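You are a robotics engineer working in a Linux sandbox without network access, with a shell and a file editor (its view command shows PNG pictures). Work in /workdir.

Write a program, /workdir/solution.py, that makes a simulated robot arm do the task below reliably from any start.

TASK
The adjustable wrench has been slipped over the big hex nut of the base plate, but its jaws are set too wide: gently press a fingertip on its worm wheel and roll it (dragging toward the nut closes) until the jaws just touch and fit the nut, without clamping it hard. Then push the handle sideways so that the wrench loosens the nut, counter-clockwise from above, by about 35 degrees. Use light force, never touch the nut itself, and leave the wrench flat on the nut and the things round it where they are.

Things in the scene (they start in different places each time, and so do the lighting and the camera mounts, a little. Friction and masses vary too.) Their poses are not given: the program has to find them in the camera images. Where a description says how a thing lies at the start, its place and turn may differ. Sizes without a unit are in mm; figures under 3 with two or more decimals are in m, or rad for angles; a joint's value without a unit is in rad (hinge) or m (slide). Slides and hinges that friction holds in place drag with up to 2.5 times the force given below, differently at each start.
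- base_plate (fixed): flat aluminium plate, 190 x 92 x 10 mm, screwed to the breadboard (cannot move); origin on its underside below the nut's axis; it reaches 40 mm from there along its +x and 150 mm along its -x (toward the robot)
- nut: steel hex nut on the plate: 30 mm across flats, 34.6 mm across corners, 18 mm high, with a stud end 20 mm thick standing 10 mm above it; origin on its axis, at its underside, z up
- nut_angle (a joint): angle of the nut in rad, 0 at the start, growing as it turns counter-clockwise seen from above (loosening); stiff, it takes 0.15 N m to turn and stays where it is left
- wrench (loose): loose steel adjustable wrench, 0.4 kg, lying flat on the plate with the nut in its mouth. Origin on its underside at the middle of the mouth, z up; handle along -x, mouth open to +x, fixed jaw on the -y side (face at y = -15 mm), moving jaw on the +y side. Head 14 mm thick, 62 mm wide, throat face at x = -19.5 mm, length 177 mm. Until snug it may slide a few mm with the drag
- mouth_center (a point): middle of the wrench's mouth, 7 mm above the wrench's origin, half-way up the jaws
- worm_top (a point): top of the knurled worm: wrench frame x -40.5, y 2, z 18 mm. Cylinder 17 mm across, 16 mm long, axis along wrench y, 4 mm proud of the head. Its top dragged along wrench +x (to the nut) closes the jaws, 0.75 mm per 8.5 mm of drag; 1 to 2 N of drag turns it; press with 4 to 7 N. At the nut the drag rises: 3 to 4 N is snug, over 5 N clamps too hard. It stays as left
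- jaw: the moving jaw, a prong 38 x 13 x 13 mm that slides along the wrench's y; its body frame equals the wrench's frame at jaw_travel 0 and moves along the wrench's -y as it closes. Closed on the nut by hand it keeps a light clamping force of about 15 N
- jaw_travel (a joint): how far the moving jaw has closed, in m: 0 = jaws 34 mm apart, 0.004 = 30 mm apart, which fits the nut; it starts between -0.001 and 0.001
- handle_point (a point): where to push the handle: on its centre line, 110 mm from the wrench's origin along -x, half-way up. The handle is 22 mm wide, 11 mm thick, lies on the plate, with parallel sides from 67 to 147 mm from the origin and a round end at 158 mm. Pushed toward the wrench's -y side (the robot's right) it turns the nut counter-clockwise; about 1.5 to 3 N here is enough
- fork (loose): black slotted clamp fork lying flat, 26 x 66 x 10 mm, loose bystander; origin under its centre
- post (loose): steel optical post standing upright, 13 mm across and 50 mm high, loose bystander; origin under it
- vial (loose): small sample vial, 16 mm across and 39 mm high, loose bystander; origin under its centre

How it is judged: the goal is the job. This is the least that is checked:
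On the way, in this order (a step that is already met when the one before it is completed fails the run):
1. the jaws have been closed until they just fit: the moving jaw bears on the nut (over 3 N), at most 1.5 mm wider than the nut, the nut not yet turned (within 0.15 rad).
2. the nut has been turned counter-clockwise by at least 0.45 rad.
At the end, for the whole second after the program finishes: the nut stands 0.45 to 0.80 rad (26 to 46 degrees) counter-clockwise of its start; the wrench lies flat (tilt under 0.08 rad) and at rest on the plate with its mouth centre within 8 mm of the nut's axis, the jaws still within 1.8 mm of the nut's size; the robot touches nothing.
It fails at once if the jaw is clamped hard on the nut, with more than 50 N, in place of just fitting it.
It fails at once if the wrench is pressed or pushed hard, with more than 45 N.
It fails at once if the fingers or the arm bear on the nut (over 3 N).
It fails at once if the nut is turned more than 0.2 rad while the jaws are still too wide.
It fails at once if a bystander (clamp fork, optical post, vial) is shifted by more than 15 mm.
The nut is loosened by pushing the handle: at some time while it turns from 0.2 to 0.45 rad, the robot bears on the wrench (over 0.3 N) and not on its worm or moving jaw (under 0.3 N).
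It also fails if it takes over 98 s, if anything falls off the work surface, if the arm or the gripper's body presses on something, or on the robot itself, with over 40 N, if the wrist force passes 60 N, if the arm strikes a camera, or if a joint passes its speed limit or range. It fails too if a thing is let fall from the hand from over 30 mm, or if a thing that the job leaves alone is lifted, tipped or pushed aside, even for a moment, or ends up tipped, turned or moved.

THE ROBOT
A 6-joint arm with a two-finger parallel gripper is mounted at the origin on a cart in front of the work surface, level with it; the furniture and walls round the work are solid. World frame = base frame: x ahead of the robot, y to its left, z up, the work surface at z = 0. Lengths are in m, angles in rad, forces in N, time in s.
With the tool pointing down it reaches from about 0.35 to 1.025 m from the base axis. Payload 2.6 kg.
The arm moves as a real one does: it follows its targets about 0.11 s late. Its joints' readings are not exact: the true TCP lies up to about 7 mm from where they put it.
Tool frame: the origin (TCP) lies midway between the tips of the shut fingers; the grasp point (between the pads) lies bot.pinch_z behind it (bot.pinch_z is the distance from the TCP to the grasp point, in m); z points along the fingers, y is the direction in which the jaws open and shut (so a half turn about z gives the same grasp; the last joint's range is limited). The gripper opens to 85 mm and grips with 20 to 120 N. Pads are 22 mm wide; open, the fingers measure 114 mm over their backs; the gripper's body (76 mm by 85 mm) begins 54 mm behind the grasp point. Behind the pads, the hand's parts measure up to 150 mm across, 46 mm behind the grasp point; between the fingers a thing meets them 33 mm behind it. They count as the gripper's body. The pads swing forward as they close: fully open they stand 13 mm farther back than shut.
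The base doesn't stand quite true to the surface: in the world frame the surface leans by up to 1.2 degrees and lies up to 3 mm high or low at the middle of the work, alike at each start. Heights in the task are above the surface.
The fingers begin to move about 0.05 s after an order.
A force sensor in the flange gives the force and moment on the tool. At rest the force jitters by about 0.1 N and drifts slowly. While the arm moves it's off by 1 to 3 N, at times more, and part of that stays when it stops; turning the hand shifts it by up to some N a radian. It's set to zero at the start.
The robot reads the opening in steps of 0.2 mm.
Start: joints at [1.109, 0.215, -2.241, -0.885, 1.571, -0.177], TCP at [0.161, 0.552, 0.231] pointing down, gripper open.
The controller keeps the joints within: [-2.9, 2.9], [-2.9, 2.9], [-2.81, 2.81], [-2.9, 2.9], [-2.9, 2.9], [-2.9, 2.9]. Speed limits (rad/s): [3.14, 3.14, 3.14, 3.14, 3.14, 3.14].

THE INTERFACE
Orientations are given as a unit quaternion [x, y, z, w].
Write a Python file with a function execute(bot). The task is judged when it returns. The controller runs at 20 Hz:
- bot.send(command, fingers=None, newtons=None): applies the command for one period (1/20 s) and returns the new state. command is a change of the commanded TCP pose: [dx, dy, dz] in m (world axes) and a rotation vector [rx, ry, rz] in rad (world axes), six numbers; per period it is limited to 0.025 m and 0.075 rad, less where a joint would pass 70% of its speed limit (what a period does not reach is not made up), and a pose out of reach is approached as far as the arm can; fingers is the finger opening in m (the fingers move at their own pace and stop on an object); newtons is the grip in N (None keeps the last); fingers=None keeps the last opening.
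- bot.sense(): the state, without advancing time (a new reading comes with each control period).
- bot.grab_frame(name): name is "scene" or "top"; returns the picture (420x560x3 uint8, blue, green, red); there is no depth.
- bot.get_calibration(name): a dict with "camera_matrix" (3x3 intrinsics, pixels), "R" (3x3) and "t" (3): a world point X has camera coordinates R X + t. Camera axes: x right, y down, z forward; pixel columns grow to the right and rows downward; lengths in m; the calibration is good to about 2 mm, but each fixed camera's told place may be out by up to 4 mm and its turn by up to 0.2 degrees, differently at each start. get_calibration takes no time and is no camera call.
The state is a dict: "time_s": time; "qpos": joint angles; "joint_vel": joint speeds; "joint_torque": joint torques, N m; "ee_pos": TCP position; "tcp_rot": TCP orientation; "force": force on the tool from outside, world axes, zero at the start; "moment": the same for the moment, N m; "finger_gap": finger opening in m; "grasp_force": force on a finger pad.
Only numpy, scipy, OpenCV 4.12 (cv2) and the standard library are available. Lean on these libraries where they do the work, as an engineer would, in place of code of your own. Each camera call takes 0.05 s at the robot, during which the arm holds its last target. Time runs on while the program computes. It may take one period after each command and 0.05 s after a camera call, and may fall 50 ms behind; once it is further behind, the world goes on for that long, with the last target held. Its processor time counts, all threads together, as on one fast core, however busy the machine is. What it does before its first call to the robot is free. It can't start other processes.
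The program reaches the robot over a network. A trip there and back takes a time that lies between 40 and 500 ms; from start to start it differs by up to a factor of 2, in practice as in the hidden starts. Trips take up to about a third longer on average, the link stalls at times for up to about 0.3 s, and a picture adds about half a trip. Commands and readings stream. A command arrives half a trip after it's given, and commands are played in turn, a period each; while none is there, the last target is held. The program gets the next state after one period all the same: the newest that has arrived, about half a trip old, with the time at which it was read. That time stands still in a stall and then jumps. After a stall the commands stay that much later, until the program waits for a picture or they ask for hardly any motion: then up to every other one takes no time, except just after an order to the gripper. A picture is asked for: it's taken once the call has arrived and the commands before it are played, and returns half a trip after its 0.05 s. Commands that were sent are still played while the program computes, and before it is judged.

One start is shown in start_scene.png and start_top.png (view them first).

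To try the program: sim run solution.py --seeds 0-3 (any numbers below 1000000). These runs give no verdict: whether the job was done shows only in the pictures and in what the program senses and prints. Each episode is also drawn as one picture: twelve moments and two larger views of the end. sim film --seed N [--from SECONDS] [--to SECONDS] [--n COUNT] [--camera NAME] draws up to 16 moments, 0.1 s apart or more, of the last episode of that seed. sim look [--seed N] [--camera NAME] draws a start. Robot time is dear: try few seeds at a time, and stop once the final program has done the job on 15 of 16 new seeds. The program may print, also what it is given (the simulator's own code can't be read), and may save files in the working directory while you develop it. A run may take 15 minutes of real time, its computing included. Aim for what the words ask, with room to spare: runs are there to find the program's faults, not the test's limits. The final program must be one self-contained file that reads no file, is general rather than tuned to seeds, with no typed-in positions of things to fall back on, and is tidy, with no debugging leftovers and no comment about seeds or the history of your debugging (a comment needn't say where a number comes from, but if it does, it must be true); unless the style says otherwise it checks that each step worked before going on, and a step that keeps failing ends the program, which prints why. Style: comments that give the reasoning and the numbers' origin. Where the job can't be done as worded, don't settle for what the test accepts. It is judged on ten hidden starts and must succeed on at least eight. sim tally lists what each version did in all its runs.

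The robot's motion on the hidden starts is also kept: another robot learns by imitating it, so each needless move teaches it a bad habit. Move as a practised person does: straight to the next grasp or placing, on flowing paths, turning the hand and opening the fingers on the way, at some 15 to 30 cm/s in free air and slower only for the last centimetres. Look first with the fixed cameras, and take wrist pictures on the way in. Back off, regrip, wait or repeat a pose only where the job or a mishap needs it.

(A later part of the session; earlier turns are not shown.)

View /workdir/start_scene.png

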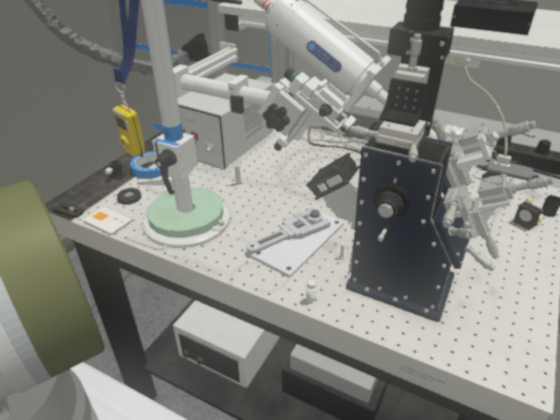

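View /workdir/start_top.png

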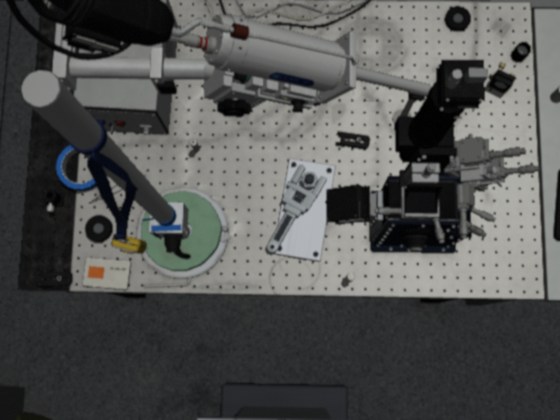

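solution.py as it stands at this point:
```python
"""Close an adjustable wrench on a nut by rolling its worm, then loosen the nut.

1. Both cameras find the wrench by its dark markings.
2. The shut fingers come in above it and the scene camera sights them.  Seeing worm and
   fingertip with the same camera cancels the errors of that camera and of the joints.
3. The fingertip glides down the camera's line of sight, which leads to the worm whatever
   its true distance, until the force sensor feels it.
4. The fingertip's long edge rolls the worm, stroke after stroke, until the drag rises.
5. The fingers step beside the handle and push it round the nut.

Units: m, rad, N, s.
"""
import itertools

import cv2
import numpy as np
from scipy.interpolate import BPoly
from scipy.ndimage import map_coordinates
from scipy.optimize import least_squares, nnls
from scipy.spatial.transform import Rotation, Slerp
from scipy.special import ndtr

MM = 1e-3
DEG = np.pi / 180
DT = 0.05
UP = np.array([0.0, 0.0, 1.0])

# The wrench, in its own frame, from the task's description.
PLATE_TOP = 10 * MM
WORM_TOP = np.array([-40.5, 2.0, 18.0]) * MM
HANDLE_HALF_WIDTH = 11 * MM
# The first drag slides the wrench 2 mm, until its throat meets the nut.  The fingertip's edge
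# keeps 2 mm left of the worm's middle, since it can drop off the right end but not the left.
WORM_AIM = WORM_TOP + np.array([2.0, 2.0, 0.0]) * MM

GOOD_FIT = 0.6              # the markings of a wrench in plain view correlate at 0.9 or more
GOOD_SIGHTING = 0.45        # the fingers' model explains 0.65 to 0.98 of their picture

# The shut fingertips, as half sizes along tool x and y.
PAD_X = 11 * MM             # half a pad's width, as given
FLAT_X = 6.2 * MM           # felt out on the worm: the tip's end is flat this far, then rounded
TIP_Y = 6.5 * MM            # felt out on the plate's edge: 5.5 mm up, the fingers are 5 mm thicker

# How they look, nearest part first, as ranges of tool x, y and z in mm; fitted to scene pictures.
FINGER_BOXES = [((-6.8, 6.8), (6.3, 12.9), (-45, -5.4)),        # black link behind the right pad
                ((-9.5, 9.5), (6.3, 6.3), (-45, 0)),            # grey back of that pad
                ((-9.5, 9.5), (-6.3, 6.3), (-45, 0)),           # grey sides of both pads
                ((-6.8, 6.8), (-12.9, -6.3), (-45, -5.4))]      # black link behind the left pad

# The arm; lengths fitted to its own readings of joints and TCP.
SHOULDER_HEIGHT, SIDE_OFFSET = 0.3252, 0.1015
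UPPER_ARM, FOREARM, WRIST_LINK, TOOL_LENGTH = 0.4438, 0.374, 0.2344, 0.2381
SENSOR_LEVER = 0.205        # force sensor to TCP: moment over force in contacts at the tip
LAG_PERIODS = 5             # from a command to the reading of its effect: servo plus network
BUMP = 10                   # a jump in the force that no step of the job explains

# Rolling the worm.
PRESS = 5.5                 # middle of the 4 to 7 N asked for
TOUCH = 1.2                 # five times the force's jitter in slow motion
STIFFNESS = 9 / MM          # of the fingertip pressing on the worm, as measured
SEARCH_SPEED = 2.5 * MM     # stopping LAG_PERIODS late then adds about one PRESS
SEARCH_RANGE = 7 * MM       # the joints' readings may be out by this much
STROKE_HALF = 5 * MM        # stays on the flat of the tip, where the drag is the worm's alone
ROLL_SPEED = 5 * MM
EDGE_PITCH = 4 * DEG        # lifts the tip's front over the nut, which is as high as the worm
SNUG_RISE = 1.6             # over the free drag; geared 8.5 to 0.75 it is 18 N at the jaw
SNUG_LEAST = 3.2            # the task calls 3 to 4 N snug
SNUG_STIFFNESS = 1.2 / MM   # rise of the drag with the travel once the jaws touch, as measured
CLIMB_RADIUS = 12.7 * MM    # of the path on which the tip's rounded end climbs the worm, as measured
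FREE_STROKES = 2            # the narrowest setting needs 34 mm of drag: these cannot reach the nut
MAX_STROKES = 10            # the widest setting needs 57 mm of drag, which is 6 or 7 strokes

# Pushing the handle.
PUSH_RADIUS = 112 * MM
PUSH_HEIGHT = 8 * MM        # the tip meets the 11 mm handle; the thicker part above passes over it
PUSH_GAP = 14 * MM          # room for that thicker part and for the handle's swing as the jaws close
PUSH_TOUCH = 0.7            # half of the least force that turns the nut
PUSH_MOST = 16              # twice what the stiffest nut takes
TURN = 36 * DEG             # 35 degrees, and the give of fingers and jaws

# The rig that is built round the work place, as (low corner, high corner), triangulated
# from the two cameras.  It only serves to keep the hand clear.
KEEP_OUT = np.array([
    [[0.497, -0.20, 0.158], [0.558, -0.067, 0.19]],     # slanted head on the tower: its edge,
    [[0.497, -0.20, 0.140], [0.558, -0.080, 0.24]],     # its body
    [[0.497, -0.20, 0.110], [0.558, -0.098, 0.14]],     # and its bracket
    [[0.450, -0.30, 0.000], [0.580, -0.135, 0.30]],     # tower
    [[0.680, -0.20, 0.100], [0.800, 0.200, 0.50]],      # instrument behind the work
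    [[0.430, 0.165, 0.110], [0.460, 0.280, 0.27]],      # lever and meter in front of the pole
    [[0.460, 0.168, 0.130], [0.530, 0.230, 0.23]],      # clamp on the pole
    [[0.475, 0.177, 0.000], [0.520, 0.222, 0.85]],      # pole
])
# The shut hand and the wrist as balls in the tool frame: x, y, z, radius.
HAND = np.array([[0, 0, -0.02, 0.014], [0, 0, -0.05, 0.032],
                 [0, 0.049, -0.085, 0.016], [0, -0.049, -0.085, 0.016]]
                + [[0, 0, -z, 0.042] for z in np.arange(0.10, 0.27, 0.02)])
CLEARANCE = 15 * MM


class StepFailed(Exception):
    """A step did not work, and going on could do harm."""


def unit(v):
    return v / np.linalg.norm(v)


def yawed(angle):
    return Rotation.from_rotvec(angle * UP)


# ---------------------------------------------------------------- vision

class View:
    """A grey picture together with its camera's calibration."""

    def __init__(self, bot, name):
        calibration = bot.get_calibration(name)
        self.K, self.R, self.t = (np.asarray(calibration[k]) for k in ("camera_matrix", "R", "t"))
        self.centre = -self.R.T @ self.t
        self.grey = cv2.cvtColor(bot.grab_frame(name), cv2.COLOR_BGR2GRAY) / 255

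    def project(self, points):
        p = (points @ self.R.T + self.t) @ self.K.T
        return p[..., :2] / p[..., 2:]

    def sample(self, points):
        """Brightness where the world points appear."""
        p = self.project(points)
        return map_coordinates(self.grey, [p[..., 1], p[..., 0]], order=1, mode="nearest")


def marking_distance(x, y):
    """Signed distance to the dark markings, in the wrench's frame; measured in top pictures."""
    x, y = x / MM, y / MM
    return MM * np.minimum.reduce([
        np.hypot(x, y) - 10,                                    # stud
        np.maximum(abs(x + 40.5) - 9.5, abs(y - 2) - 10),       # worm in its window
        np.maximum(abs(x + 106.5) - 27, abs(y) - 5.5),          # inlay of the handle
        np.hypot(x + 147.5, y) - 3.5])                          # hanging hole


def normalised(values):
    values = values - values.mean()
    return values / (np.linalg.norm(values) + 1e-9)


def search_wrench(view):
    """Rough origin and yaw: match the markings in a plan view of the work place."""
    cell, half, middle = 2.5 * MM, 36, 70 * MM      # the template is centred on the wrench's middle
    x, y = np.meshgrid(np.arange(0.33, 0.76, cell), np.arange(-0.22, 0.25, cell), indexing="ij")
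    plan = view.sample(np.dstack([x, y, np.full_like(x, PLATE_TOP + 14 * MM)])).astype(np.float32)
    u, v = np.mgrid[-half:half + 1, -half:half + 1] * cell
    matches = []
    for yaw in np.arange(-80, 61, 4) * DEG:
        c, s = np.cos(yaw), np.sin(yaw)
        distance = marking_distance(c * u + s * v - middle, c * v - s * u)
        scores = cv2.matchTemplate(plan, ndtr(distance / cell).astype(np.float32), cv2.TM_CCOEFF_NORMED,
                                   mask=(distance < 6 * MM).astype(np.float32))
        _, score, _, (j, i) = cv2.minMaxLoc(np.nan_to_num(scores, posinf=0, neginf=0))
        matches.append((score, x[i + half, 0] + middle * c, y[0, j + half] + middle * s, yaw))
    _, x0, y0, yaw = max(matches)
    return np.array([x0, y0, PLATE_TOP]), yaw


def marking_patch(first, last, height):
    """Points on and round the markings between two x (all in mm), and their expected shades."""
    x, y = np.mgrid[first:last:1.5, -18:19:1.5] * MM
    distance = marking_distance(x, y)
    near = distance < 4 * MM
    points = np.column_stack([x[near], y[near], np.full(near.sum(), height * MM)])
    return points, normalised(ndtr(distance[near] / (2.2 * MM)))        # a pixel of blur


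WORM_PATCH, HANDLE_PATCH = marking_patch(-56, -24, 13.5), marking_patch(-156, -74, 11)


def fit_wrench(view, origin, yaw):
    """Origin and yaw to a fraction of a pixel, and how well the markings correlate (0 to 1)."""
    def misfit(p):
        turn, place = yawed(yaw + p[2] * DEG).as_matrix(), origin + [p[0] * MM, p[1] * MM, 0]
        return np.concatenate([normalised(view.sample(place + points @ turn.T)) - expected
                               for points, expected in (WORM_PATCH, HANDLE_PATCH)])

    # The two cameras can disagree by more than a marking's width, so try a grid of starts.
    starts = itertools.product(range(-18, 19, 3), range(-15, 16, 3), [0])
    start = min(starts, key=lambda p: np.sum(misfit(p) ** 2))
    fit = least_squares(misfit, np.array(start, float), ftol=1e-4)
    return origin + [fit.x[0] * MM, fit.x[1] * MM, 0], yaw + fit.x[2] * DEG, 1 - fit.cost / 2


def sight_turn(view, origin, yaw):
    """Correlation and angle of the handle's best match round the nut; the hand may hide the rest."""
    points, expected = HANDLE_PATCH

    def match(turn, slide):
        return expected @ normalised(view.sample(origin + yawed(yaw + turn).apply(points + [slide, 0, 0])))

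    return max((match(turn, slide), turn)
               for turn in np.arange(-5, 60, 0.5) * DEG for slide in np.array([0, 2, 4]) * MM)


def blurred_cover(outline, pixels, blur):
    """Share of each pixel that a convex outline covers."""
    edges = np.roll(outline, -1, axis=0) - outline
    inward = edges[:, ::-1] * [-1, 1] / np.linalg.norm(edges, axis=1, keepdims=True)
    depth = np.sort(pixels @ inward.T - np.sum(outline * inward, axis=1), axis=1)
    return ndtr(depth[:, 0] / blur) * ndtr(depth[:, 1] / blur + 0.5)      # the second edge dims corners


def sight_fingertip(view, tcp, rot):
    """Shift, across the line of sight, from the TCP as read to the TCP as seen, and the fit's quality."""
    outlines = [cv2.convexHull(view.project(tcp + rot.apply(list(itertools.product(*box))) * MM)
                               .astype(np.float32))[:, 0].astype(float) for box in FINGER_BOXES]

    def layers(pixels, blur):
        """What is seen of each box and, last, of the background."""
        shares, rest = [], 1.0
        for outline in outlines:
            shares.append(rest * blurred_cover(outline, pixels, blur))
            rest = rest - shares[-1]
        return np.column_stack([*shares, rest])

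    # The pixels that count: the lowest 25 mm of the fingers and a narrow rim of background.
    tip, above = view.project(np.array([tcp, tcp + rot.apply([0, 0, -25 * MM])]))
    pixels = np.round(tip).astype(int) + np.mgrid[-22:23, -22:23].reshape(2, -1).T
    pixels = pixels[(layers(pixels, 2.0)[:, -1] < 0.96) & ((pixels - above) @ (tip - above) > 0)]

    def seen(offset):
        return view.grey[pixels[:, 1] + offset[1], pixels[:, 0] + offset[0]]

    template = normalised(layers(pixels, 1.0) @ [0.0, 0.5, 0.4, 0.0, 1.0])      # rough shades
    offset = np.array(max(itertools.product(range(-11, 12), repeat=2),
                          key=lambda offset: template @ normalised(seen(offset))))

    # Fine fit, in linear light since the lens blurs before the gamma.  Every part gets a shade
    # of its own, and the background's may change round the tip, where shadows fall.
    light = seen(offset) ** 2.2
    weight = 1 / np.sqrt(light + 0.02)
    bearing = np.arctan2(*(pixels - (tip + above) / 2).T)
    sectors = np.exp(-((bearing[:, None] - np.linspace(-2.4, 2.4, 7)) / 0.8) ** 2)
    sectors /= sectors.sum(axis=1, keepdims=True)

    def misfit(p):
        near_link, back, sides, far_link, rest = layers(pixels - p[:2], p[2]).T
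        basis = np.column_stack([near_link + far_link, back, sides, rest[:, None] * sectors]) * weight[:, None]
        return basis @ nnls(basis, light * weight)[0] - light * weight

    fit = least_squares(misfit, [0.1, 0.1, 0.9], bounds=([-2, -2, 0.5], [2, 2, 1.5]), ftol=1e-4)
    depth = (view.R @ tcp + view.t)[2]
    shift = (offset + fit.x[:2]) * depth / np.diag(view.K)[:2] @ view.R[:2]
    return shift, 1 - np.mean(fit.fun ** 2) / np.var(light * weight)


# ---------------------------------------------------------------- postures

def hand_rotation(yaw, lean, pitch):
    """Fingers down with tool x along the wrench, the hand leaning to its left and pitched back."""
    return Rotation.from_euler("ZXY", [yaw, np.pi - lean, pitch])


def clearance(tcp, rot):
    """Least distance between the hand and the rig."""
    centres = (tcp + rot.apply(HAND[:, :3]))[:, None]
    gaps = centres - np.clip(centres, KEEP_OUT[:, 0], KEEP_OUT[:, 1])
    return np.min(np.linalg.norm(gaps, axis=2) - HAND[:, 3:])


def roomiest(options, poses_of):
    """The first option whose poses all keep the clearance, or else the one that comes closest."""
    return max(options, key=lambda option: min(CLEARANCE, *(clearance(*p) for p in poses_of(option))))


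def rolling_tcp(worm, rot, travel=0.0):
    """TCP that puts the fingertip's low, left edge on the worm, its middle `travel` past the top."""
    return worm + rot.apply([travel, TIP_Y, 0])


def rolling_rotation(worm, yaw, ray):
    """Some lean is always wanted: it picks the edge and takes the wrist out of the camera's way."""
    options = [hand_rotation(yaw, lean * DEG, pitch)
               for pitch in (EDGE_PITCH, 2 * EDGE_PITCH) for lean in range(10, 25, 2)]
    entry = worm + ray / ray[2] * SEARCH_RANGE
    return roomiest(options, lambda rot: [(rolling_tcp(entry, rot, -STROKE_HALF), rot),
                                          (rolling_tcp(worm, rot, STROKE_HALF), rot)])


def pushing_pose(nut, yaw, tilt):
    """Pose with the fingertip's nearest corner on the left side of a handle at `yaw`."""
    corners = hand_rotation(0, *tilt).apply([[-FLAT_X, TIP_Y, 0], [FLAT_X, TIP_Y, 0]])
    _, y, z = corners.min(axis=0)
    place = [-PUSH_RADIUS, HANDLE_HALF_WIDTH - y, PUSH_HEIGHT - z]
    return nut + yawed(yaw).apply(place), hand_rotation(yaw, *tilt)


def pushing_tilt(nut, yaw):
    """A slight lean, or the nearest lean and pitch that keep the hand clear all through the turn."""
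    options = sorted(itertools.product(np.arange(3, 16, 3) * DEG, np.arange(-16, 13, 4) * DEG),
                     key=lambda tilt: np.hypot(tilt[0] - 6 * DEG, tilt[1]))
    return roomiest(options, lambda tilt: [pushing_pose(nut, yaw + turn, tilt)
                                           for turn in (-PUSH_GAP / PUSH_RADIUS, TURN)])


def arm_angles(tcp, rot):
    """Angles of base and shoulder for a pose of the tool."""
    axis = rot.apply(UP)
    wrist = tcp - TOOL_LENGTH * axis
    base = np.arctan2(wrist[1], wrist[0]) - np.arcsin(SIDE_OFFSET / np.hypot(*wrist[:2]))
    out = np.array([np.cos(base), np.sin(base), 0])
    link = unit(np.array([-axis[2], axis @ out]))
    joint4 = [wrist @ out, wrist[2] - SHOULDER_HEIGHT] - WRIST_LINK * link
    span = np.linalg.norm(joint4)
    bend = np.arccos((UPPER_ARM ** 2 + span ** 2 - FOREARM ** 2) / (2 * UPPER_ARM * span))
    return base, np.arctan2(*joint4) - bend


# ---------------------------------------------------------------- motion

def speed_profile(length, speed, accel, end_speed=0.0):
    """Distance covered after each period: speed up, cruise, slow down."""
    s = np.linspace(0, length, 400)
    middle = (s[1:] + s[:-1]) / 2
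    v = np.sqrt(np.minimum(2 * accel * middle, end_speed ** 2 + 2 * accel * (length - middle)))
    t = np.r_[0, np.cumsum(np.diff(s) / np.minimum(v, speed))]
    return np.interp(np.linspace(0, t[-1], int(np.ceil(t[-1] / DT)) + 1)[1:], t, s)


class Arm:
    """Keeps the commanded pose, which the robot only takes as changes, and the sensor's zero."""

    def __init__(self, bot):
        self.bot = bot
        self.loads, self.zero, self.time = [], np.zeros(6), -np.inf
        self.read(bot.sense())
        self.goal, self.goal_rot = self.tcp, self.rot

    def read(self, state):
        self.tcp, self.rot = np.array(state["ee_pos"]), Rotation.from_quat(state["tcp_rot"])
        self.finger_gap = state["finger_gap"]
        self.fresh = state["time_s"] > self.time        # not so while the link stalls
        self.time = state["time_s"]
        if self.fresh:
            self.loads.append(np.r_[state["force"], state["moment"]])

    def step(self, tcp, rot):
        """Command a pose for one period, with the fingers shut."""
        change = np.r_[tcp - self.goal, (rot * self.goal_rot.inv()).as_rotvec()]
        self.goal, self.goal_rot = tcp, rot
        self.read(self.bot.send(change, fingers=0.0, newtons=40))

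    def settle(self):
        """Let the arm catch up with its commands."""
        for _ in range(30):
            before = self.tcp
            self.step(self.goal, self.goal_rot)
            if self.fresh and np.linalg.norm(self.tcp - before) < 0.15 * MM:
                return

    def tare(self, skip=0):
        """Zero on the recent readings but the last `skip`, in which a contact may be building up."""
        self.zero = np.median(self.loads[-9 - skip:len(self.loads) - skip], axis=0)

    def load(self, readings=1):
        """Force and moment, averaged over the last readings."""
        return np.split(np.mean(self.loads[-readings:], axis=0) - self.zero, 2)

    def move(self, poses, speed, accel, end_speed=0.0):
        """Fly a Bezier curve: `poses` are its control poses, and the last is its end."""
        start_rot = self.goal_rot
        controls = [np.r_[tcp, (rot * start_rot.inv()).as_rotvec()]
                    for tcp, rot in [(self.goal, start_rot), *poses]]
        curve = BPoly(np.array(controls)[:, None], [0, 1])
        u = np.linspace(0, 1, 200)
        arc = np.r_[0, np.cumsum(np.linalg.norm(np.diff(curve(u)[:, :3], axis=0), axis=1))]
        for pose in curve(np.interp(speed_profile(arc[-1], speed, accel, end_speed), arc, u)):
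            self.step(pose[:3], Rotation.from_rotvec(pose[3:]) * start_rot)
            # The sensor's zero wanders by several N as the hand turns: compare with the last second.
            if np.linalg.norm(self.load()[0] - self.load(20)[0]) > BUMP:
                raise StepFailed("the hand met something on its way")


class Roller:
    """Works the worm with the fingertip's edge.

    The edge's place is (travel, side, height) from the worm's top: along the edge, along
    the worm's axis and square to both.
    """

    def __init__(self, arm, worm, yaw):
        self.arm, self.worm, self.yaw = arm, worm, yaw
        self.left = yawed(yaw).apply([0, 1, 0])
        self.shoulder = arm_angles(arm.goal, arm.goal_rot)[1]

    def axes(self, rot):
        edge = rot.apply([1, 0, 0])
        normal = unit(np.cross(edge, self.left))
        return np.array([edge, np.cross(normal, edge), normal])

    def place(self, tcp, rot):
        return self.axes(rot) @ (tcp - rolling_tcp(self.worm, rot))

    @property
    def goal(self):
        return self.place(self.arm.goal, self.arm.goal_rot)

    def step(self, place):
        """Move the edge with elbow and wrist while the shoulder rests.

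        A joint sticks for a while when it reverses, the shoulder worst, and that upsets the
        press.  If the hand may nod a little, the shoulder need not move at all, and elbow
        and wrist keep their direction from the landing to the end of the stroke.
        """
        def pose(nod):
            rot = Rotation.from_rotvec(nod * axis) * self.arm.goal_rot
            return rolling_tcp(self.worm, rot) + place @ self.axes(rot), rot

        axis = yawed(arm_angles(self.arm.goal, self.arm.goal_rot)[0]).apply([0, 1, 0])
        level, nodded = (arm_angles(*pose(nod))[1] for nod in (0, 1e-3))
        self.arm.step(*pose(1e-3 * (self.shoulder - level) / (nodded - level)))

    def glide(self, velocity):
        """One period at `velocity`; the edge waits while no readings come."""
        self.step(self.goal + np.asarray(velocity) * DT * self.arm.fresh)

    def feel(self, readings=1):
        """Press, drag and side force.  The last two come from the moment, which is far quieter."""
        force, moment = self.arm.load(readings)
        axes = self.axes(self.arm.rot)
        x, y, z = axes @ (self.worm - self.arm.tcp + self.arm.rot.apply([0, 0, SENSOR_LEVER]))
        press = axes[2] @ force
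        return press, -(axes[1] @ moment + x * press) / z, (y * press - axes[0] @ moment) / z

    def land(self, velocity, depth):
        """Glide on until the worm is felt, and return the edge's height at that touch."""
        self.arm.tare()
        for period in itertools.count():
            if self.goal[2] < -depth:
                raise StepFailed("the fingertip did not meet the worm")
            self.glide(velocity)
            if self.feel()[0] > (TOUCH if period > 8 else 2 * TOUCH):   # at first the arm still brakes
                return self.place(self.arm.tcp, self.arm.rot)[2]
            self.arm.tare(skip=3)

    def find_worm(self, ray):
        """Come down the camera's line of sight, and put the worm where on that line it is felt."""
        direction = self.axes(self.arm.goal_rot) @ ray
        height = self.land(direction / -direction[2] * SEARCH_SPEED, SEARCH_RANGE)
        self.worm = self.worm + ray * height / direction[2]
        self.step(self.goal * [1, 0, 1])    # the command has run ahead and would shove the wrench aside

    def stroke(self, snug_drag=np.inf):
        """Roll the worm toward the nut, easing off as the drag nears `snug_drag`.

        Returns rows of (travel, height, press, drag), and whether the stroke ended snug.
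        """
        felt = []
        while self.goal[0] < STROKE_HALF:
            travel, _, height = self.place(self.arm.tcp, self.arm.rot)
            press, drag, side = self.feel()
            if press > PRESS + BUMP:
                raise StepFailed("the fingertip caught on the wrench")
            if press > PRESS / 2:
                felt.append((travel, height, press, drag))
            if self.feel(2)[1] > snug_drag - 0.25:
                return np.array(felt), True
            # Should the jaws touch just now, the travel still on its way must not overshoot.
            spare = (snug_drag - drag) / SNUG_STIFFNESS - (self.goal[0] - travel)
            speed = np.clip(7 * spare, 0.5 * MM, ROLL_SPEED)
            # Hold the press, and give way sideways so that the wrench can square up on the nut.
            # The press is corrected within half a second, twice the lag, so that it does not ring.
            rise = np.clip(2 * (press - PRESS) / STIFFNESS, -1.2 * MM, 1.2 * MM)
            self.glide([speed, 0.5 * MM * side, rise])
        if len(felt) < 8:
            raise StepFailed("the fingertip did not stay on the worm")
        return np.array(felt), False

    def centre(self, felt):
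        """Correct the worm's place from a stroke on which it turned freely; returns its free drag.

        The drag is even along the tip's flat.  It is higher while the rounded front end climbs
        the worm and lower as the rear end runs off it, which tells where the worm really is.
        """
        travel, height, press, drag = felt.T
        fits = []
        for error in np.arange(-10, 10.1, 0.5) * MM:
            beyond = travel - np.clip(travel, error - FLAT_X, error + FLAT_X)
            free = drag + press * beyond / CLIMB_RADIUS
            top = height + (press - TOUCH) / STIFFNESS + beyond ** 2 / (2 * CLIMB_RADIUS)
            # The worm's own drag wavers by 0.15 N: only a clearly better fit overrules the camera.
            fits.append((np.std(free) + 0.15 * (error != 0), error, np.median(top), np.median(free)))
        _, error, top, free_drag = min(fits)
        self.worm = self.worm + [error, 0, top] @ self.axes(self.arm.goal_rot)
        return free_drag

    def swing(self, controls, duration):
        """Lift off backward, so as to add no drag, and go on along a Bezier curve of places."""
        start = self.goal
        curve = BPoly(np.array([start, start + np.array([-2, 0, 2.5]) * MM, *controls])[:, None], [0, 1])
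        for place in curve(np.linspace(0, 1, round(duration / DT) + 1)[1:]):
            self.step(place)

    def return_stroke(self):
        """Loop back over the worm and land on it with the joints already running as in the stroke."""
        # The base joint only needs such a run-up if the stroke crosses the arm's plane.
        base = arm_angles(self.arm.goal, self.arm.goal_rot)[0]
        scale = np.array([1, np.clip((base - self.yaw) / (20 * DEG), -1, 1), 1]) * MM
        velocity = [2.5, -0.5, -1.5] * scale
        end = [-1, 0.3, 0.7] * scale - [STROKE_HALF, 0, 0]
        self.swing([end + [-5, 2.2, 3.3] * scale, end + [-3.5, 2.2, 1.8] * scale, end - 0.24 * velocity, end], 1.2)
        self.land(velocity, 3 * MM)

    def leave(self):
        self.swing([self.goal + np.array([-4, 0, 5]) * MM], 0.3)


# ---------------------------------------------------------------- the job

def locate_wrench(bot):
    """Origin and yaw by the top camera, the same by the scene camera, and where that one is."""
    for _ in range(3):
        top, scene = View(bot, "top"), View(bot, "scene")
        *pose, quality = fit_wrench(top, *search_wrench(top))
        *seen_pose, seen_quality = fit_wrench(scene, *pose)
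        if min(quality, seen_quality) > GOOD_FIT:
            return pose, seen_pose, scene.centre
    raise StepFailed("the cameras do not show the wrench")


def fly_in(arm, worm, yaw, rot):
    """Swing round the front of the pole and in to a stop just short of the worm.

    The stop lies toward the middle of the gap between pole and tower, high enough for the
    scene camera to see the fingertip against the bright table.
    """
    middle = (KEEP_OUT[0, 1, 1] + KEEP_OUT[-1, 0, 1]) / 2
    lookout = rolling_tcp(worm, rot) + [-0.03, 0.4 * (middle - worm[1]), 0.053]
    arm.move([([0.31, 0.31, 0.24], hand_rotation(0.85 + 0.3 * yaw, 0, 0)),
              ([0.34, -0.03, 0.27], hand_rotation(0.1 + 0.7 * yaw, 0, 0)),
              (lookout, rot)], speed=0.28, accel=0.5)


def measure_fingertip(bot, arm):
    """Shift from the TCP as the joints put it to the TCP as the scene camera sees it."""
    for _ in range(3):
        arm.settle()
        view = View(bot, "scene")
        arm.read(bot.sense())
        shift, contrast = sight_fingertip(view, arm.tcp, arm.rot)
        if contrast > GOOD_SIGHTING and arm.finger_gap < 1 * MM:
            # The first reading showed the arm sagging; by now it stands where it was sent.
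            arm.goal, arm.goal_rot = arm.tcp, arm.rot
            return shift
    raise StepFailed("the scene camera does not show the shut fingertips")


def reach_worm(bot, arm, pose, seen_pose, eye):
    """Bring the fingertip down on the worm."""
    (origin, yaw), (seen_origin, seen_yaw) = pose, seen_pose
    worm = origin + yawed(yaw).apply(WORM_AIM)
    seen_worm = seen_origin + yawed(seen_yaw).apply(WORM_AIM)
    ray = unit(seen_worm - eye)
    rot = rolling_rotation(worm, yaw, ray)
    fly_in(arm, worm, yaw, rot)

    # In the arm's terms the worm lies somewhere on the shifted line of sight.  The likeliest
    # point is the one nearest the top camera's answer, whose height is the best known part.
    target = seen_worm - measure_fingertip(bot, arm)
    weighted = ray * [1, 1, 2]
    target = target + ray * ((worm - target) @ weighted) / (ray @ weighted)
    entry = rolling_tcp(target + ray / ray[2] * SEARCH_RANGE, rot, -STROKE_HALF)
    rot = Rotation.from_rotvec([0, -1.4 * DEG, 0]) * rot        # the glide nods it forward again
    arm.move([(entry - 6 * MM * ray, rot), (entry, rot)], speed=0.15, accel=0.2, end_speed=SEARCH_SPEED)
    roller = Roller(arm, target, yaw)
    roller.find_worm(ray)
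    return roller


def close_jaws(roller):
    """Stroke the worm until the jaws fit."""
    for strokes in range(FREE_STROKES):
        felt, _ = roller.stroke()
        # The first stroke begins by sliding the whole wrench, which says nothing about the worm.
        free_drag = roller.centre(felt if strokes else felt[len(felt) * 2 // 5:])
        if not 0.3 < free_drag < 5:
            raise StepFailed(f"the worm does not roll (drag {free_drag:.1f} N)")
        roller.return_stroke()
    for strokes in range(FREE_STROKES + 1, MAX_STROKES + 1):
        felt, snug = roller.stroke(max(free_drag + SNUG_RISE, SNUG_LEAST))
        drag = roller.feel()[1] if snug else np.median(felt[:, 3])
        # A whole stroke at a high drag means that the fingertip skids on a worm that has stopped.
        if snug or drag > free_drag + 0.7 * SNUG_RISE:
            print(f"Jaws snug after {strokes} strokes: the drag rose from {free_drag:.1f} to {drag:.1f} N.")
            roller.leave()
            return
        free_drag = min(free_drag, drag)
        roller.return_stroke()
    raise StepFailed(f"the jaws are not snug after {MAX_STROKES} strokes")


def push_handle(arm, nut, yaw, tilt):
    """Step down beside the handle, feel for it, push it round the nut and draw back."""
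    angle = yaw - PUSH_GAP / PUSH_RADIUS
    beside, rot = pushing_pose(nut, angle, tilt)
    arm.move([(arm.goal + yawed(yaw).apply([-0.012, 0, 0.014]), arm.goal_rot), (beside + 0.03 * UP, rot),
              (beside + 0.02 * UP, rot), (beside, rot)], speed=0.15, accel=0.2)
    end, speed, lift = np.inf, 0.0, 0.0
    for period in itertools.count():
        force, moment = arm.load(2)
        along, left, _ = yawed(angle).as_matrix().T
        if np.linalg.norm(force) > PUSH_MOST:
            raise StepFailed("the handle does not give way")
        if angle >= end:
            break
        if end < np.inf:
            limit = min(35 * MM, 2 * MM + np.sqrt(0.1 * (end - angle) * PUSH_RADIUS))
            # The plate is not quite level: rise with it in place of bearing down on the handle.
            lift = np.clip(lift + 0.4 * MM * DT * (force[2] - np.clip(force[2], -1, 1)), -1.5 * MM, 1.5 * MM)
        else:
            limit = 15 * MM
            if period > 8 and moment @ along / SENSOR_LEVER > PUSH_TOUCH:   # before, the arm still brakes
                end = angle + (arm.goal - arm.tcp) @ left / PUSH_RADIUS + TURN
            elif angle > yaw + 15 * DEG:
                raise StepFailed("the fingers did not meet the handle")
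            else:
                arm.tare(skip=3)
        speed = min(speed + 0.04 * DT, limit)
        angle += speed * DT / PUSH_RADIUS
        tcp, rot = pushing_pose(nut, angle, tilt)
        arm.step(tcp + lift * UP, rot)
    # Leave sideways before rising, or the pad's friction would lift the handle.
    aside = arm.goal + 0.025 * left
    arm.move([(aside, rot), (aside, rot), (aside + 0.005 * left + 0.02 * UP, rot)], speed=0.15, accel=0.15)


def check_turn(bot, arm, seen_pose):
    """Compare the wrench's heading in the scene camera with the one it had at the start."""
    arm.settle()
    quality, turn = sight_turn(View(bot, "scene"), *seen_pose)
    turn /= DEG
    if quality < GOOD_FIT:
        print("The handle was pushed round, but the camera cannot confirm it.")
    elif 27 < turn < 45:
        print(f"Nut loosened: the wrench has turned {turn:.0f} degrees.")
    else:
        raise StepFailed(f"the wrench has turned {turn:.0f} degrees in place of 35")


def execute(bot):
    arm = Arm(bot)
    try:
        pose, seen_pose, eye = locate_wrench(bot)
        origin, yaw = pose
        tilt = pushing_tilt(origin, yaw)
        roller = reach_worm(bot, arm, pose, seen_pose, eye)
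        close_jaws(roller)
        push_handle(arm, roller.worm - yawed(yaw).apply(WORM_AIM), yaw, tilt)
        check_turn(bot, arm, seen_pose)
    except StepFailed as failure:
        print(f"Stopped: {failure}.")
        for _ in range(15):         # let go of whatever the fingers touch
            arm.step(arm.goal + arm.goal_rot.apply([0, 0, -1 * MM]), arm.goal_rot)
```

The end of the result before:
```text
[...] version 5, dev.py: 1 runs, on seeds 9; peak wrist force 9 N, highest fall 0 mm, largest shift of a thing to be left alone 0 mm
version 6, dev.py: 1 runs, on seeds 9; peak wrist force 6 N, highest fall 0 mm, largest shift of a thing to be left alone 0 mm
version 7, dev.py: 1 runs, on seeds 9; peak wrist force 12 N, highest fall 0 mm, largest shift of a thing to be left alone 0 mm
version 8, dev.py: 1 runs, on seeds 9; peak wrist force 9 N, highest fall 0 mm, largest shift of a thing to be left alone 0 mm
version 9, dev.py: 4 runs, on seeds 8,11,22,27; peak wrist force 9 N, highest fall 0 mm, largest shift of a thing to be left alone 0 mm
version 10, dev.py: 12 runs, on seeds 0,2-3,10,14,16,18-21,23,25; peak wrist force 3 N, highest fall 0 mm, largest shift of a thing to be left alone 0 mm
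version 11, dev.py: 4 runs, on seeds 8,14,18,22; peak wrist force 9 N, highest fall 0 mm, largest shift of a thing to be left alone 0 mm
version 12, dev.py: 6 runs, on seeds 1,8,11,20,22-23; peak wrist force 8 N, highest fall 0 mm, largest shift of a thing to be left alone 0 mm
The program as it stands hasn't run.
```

```bash
cd /workdir; python3 - <<'E'
s=open('solution.py').read()
def rep(a,b):
    global s
    assert a in s,a
    s=s.replace(a,b)
rep("Rotation, Slerp","Rotation")
rep("LAG_PERIODS = 5             # from a command to the reading of its effect: servo plus network\n","")
rep("stopping LAG_PERIODS late then adds","stopping 0.25 s late (servo and network) then adds")
rep("shift, contrast =","shift, quality =");rep("if contrast >","if quality >")
rep("once the jaws touch, as measured","once the jaws touch (1 to 2 measured)")
rep("# twice what the stiffest nut takes","# about twice the 2.5 x 3 N that the stiffest nut may take")
rep("since it can drop off the right end but not the left.","since, leaning left, it would drop off the right end.")
rep("TOUCH = 1.2                 # five times","TOUCH = 1.2                 # about five times")
rep('''        for period in itertools.count():
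            if self.goal[2] < -depth:
                raise StepFailed("the fingertip did not meet the worm")
            self.glide(velocity)
            if self.feel()[0] > (TOUCH if period > 8 else 2 * TOUCH):   # at first the arm still brakes
                return self.place(self.arm.tcp, self.arm.rot)[2]
            self.arm.tare(skip=3)
''','''        readings = 0
        while self.goal[2] > -depth:
            self.glide(velocity)
            readings += self.arm.fresh
            press, drag, _ = self.feel()
            # A light press counts once the arm has stopped braking, and only if it brings some drag.
            if press > 2.2 * TOUCH or (readings > 8 and press > TOUCH and drag > TOUCH / 5):
                return self.place(self.arm.tcp, self.arm.rot)[2]
            if readings <= 8 or press < TOUCH:
                self.arm.tare(skip=3)
        raise StepFailed("the fingertip did not meet the worm")
''')
rep("    def leave(self):\n",'    def leave(self):\n        """Lift clear of the worm before the shoulder moves again."""\n')
rep("            limit = min(35 * MM,","            # Cruise, then brake at 0.05 m/s^2 so as to stop at the end.\n            limit = min(35 * MM,")
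open('solution.py','w').write(s)
E
sim run solution.py --seeds 100-107
```

```text
seed 100: ran (34.96 s, 0.17 s of it while the program computed)
  peaks (forces smoothed over 0.04 s; joint_speed as a share of its limit): {'wrist_N': 7.68, 'joint_speed': 0.33}
  printed:
    Jaws snug after 5 strokes: the drag rose from 1.9 to 4.1 N.
    The handle was pushed round, but the camera cannot confirm it.
seed 101: ran (30.08 s, 0.17 s of it while the program computed)
  peaks (forces smoothed over 0.04 s; joint_speed as a share of its limit): {'wrist_N': 8.01, 'joint_speed': 0.33}
  printed:
    Jaws snug after 4 strokes: the drag rose from 2.2 to 3.8 N.
    Nut loosened: the wrench has turned 36 degrees.
seed 102: ran (28.56 s, 0.17 s of it while the program computed)
  peaks (forces smoothed over 0.04 s; joint_speed as a share of its limit): {'wrist_N': 7.14, 'joint_speed': 0.28}
  printed:
    Jaws snug after 4 strokes: the drag rose from 2.2 to 3.9 N.
    The handle was pushed round, but the camera cannot confirm it.
seed 103: ran (35.08 s, 0.17 s of it while the program computed)
  peaks (forces smoothed over 0.04 s; joint_speed as a share of its limit): {'wrist_N': 8.56, 'joint_speed': 0.31}
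  printed:
    Jaws snug after 5 strokes: the drag rose from 1.9 to 3.5 N.
    Nut loosened: the wrench has turned 34 degrees.
seed 104: ran (33.47 s, 0.16 s of it while the program computed)
  peaks (forces smoothed over 0.04 s; joint_speed as a share of its limit): {'wrist_N': 7.55, 'joint_speed': 0.38}
  printed:
    Jaws snug after 5 strokes: the drag rose from 1.8 to 3.4 N.
    Nut loosened: the wrench has turned 36 degrees.
seed 105: ran (33.32 s, 0.16 s of it while the program computed)
  peaks (forces smoothed over 0.04 s; joint_speed as a share of its limit): {'wrist_N': 9.39, 'joint_speed': 0.39}
  printed:
    Jaws snug after 5 strokes: the drag rose from 2.0 to 4.2 N.
    Nut loosened: the wrench has turned 35 degrees.
seed 106: ran (37.08 s, 0.17 s of it while the program computed)
  peaks (forces smoothed over 0.04 s; joint_speed as a share of its limit): {'wrist_N': 6.84, 'joint_speed': 0.42}
  printed:
    Jaws snug after 5 strokes: the drag rose from 1.8 to 3.2 N.
    Nut loosened: the wrench has turned 36 degrees.
seed 107: ran (36.57 s, 0.17 s of it while the program computed)
  peaks (forces smoothed over 0.04 s; joint_speed as a share of its limit): {'wrist_N': 7.51, 'joint_speed': 0.37}
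  printed:
    Jaws snug after 5 strokes: the drag rose from 1.7 to 3.1 N.
    Nut loosened: the wrench has turned 34 degrees.
seed 100 drawn, picture: /workdir/pics/film_68_100.png
seed 101 drawn, picture: /workdir/pics/film_68_101.png
seed 102 drawn, picture: /workdir/pics/film_68_102.png
seed 103 drawn, picture: /workdir/pics/film_68_103.png
seed 104 drawn, picture: /workdir/pics/film_68_104.png
seed 105 drawn, picture: /workdir/pics/film_68_105.png
seed 106 drawn, picture: /workdir/pics/film_68_106.png
seed 107 drawn, picture: /workdir/pics/film_68_107.png
8 run
```

View /workdir/pics/film_68_100.png

View /workdir/pics/film_68_102.png

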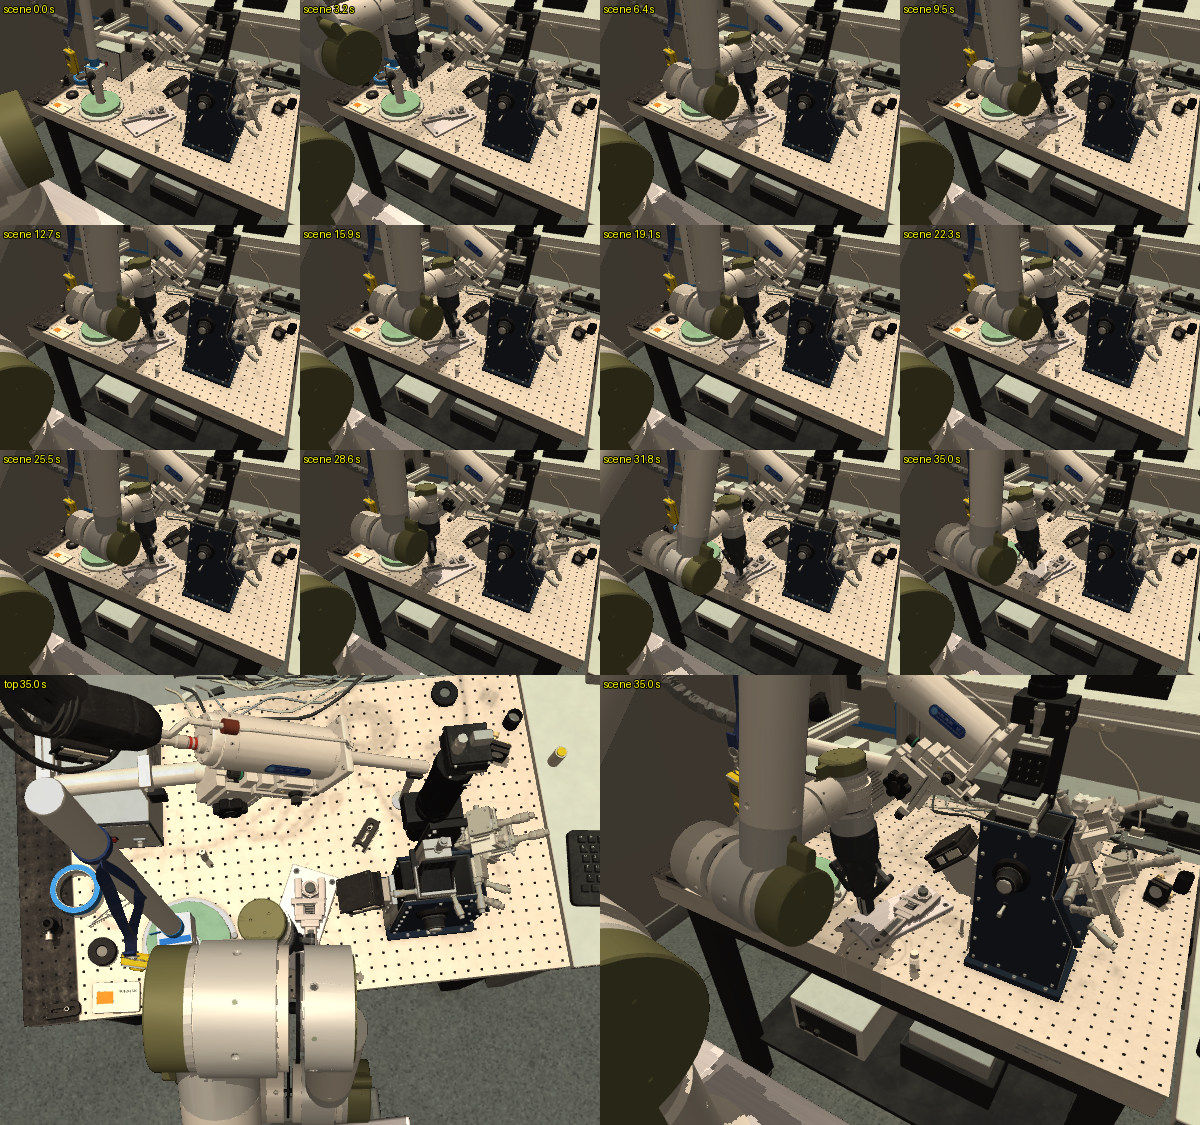

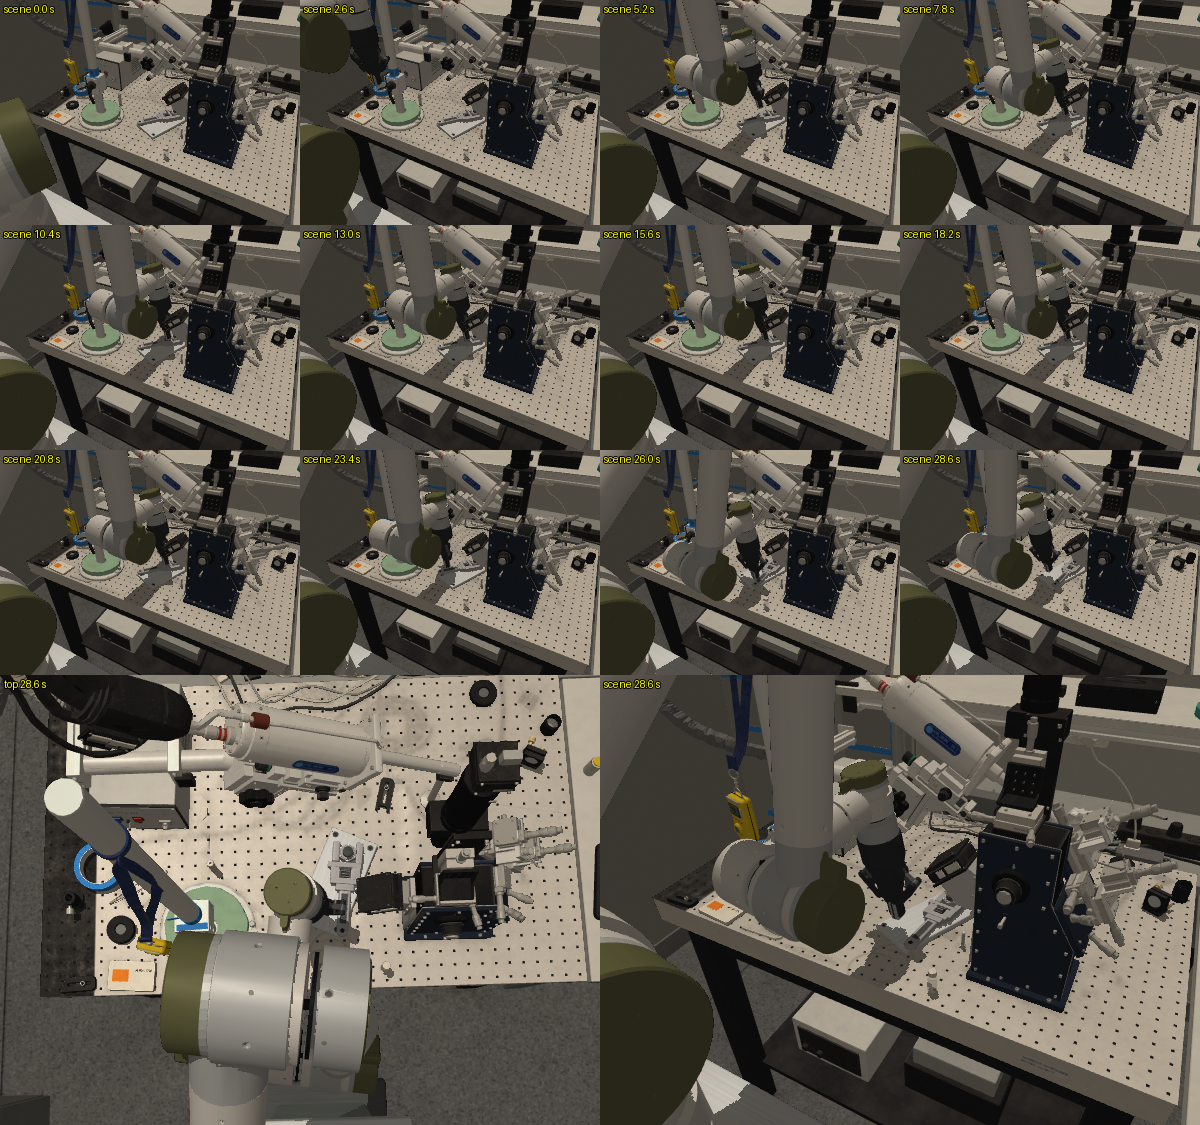

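```bash
cd /workdir; sim run solution.py --seeds 108-115; sim tally | tail -2; f=$(sim film --seed 102 --from 6 --to 27 --n 4 --camera top | awk '{print $2}'); cp $f pics/z.png
```

View /workdir/pics/z.png

```text
seed 108: ran (35.64 s, 0.16 s of it while the program computed)
  peaks (forces smoothed over 0.04 s; joint_speed as a share of its limit): {'wrist_N': 8.22, 'joint_speed': 0.3}
  printed:
    Jaws snug after 5 strokes: the drag rose from 1.9 to 3.5 N.
    Nut loosened: the wrench has turned 34 degrees.
seed 109: ran (36.39 s, 0.17 s of it while the program computed)
  peaks (forces smoothed over 0.04 s; joint_speed as a share of its limit): {'wrist_N': 8.77, 'joint_speed': 0.36}
  printed:
    Jaws snug after 5 strokes: the drag rose from 1.8 to 3.6 N.
    Nut loosened: the wrench has turned 36 degrees.
seed 110: ran (38.78 s, 0.17 s of it while the program computed)
  peaks (forces smoothed over 0.04 s; joint_speed as a share of its limit): {'wrist_N': 7.86, 'joint_speed': 0.39}
  printed:
    Jaws snug after 6 strokes: the drag rose from 1.7 to 3.4 N.
    Nut loosened: the wrench has turned 34 degrees.
seed 111: ran (35.08 s, 0.17 s of it while the program computed)
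  peaks (forces smoothed over 0.04 s; joint_speed as a share of its limit): {'wrist_N': 7.52, 'joint_speed': 0.36}
  printed:
    Jaws snug after 5 strokes: the drag rose from 1.8 to 3.3 N.
    Nut loosened: the wrench has turned 34 degrees.
seed 112: ran (34.93 s, 0.15 s of it while the program computed)
  peaks (forces smoothed over 0.04 s; joint_speed as a share of its limit): {'wrist_N': 7.59, 'joint_speed': 0.39}
  printed:
    Jaws snug after 5 strokes: the drag rose from 1.9 to 3.5 N.
    Nut loosened: the wrench has turned 38 degrees.
seed 113: ran (38.58 s, 0.17 s of it while the program computed)
  peaks (forces smoothed over 0.04 s; joint_speed as a share of its limit): {'wrist_N': 7.33, 'joint_speed': 0.38}
  printed:
    Jaws snug after 6 strokes: the drag rose from 1.8 to 3.4 N.
    Nut loosened: the wrench has turned 37 degrees.
seed 114: ran (31.22 s, 0.17 s of it while the program computed)
  peaks (forces smoothed over 0.04 s; joint_speed as a share of its limit): {'wrist_N': 7.83, 'joint_speed': 0.35}
  printed:
    Jaws snug after 4 strokes: the drag rose from 1.7 to 3.4 N.
    Nut loosened: the wrench has turned 35 degrees.
seed 115: ran (39.94 s, 0.17 s of it while the program computed)
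  peaks (forces smoothed over 0.04 s; joint_speed as a share of its limit): {'wrist_N': 9.58, 'joint_speed': 0.41}
  printed:
    Jaws snug after 6 strokes: the drag rose from 1.8 to 3.5 N.
    Nut loosened: the wrench has turned 35 degrees.
seed 108 drawn, picture: /workdir/pics/film_76_108.png
seed 109 drawn, picture: /workdir/pics/film_76_109.png
seed 110 drawn, picture: /workdir/pics/film_76_110.png
seed 111 drawn, picture: /workdir/pics/film_76_111.png
seed 112 drawn, picture: /workdir/pics/film_76_112.png
seed 113 drawn, picture: /workdir/pics/film_76_113.png
seed 114 drawn, picture: /workdir/pics/film_76_114.png
seed 115 drawn, picture: /workdir/pics/film_76_115.png
8 run
version 12, dev.py: 6 runs, on seeds 1,8,11,20,22-23; peak wrist force 8 N, highest fall 0 mm, largest shift of a thing to be left alone 0 mm
version 13, solution.py as it stands: 16 runs, on seeds 100-115; peak wrist force 10 N, highest fall 0 mm, largest shift of a thing to be left alone 0 mm
```

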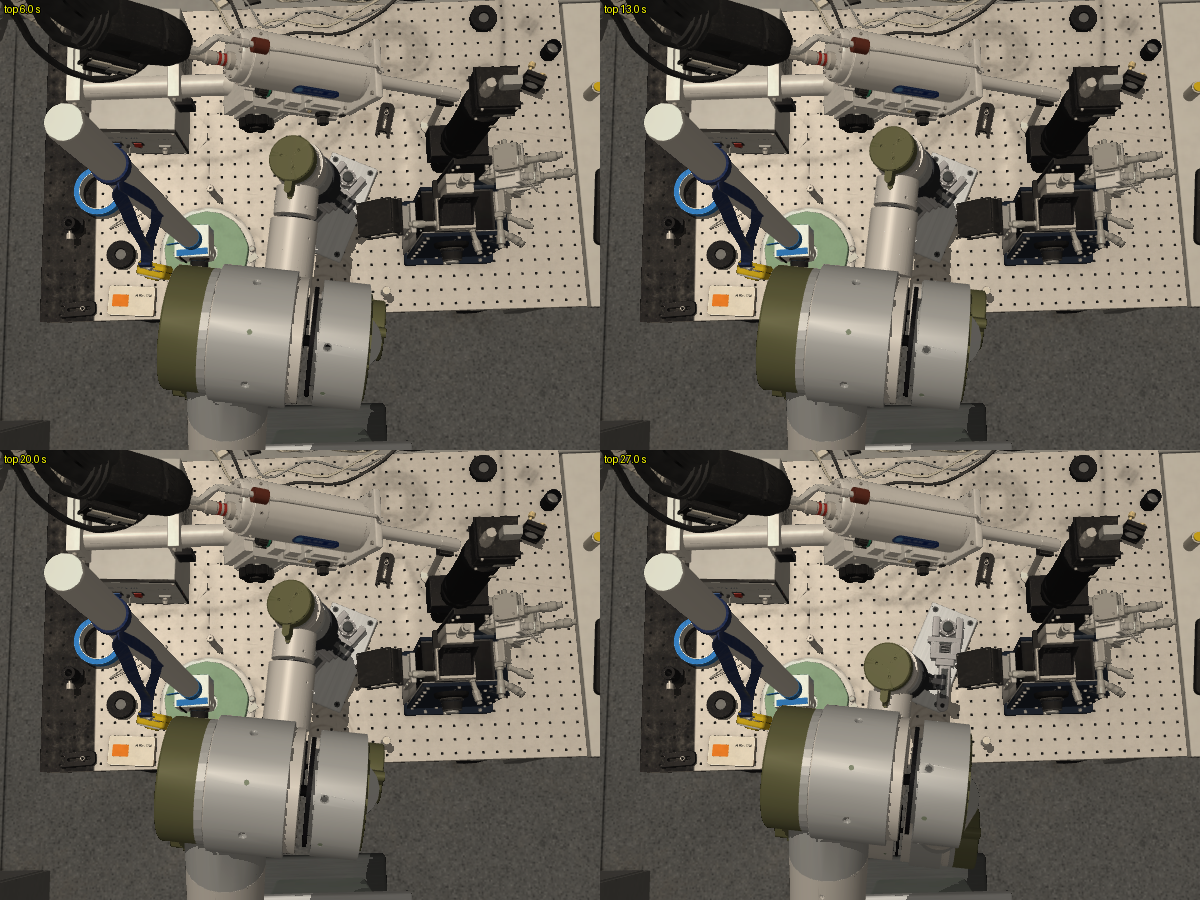

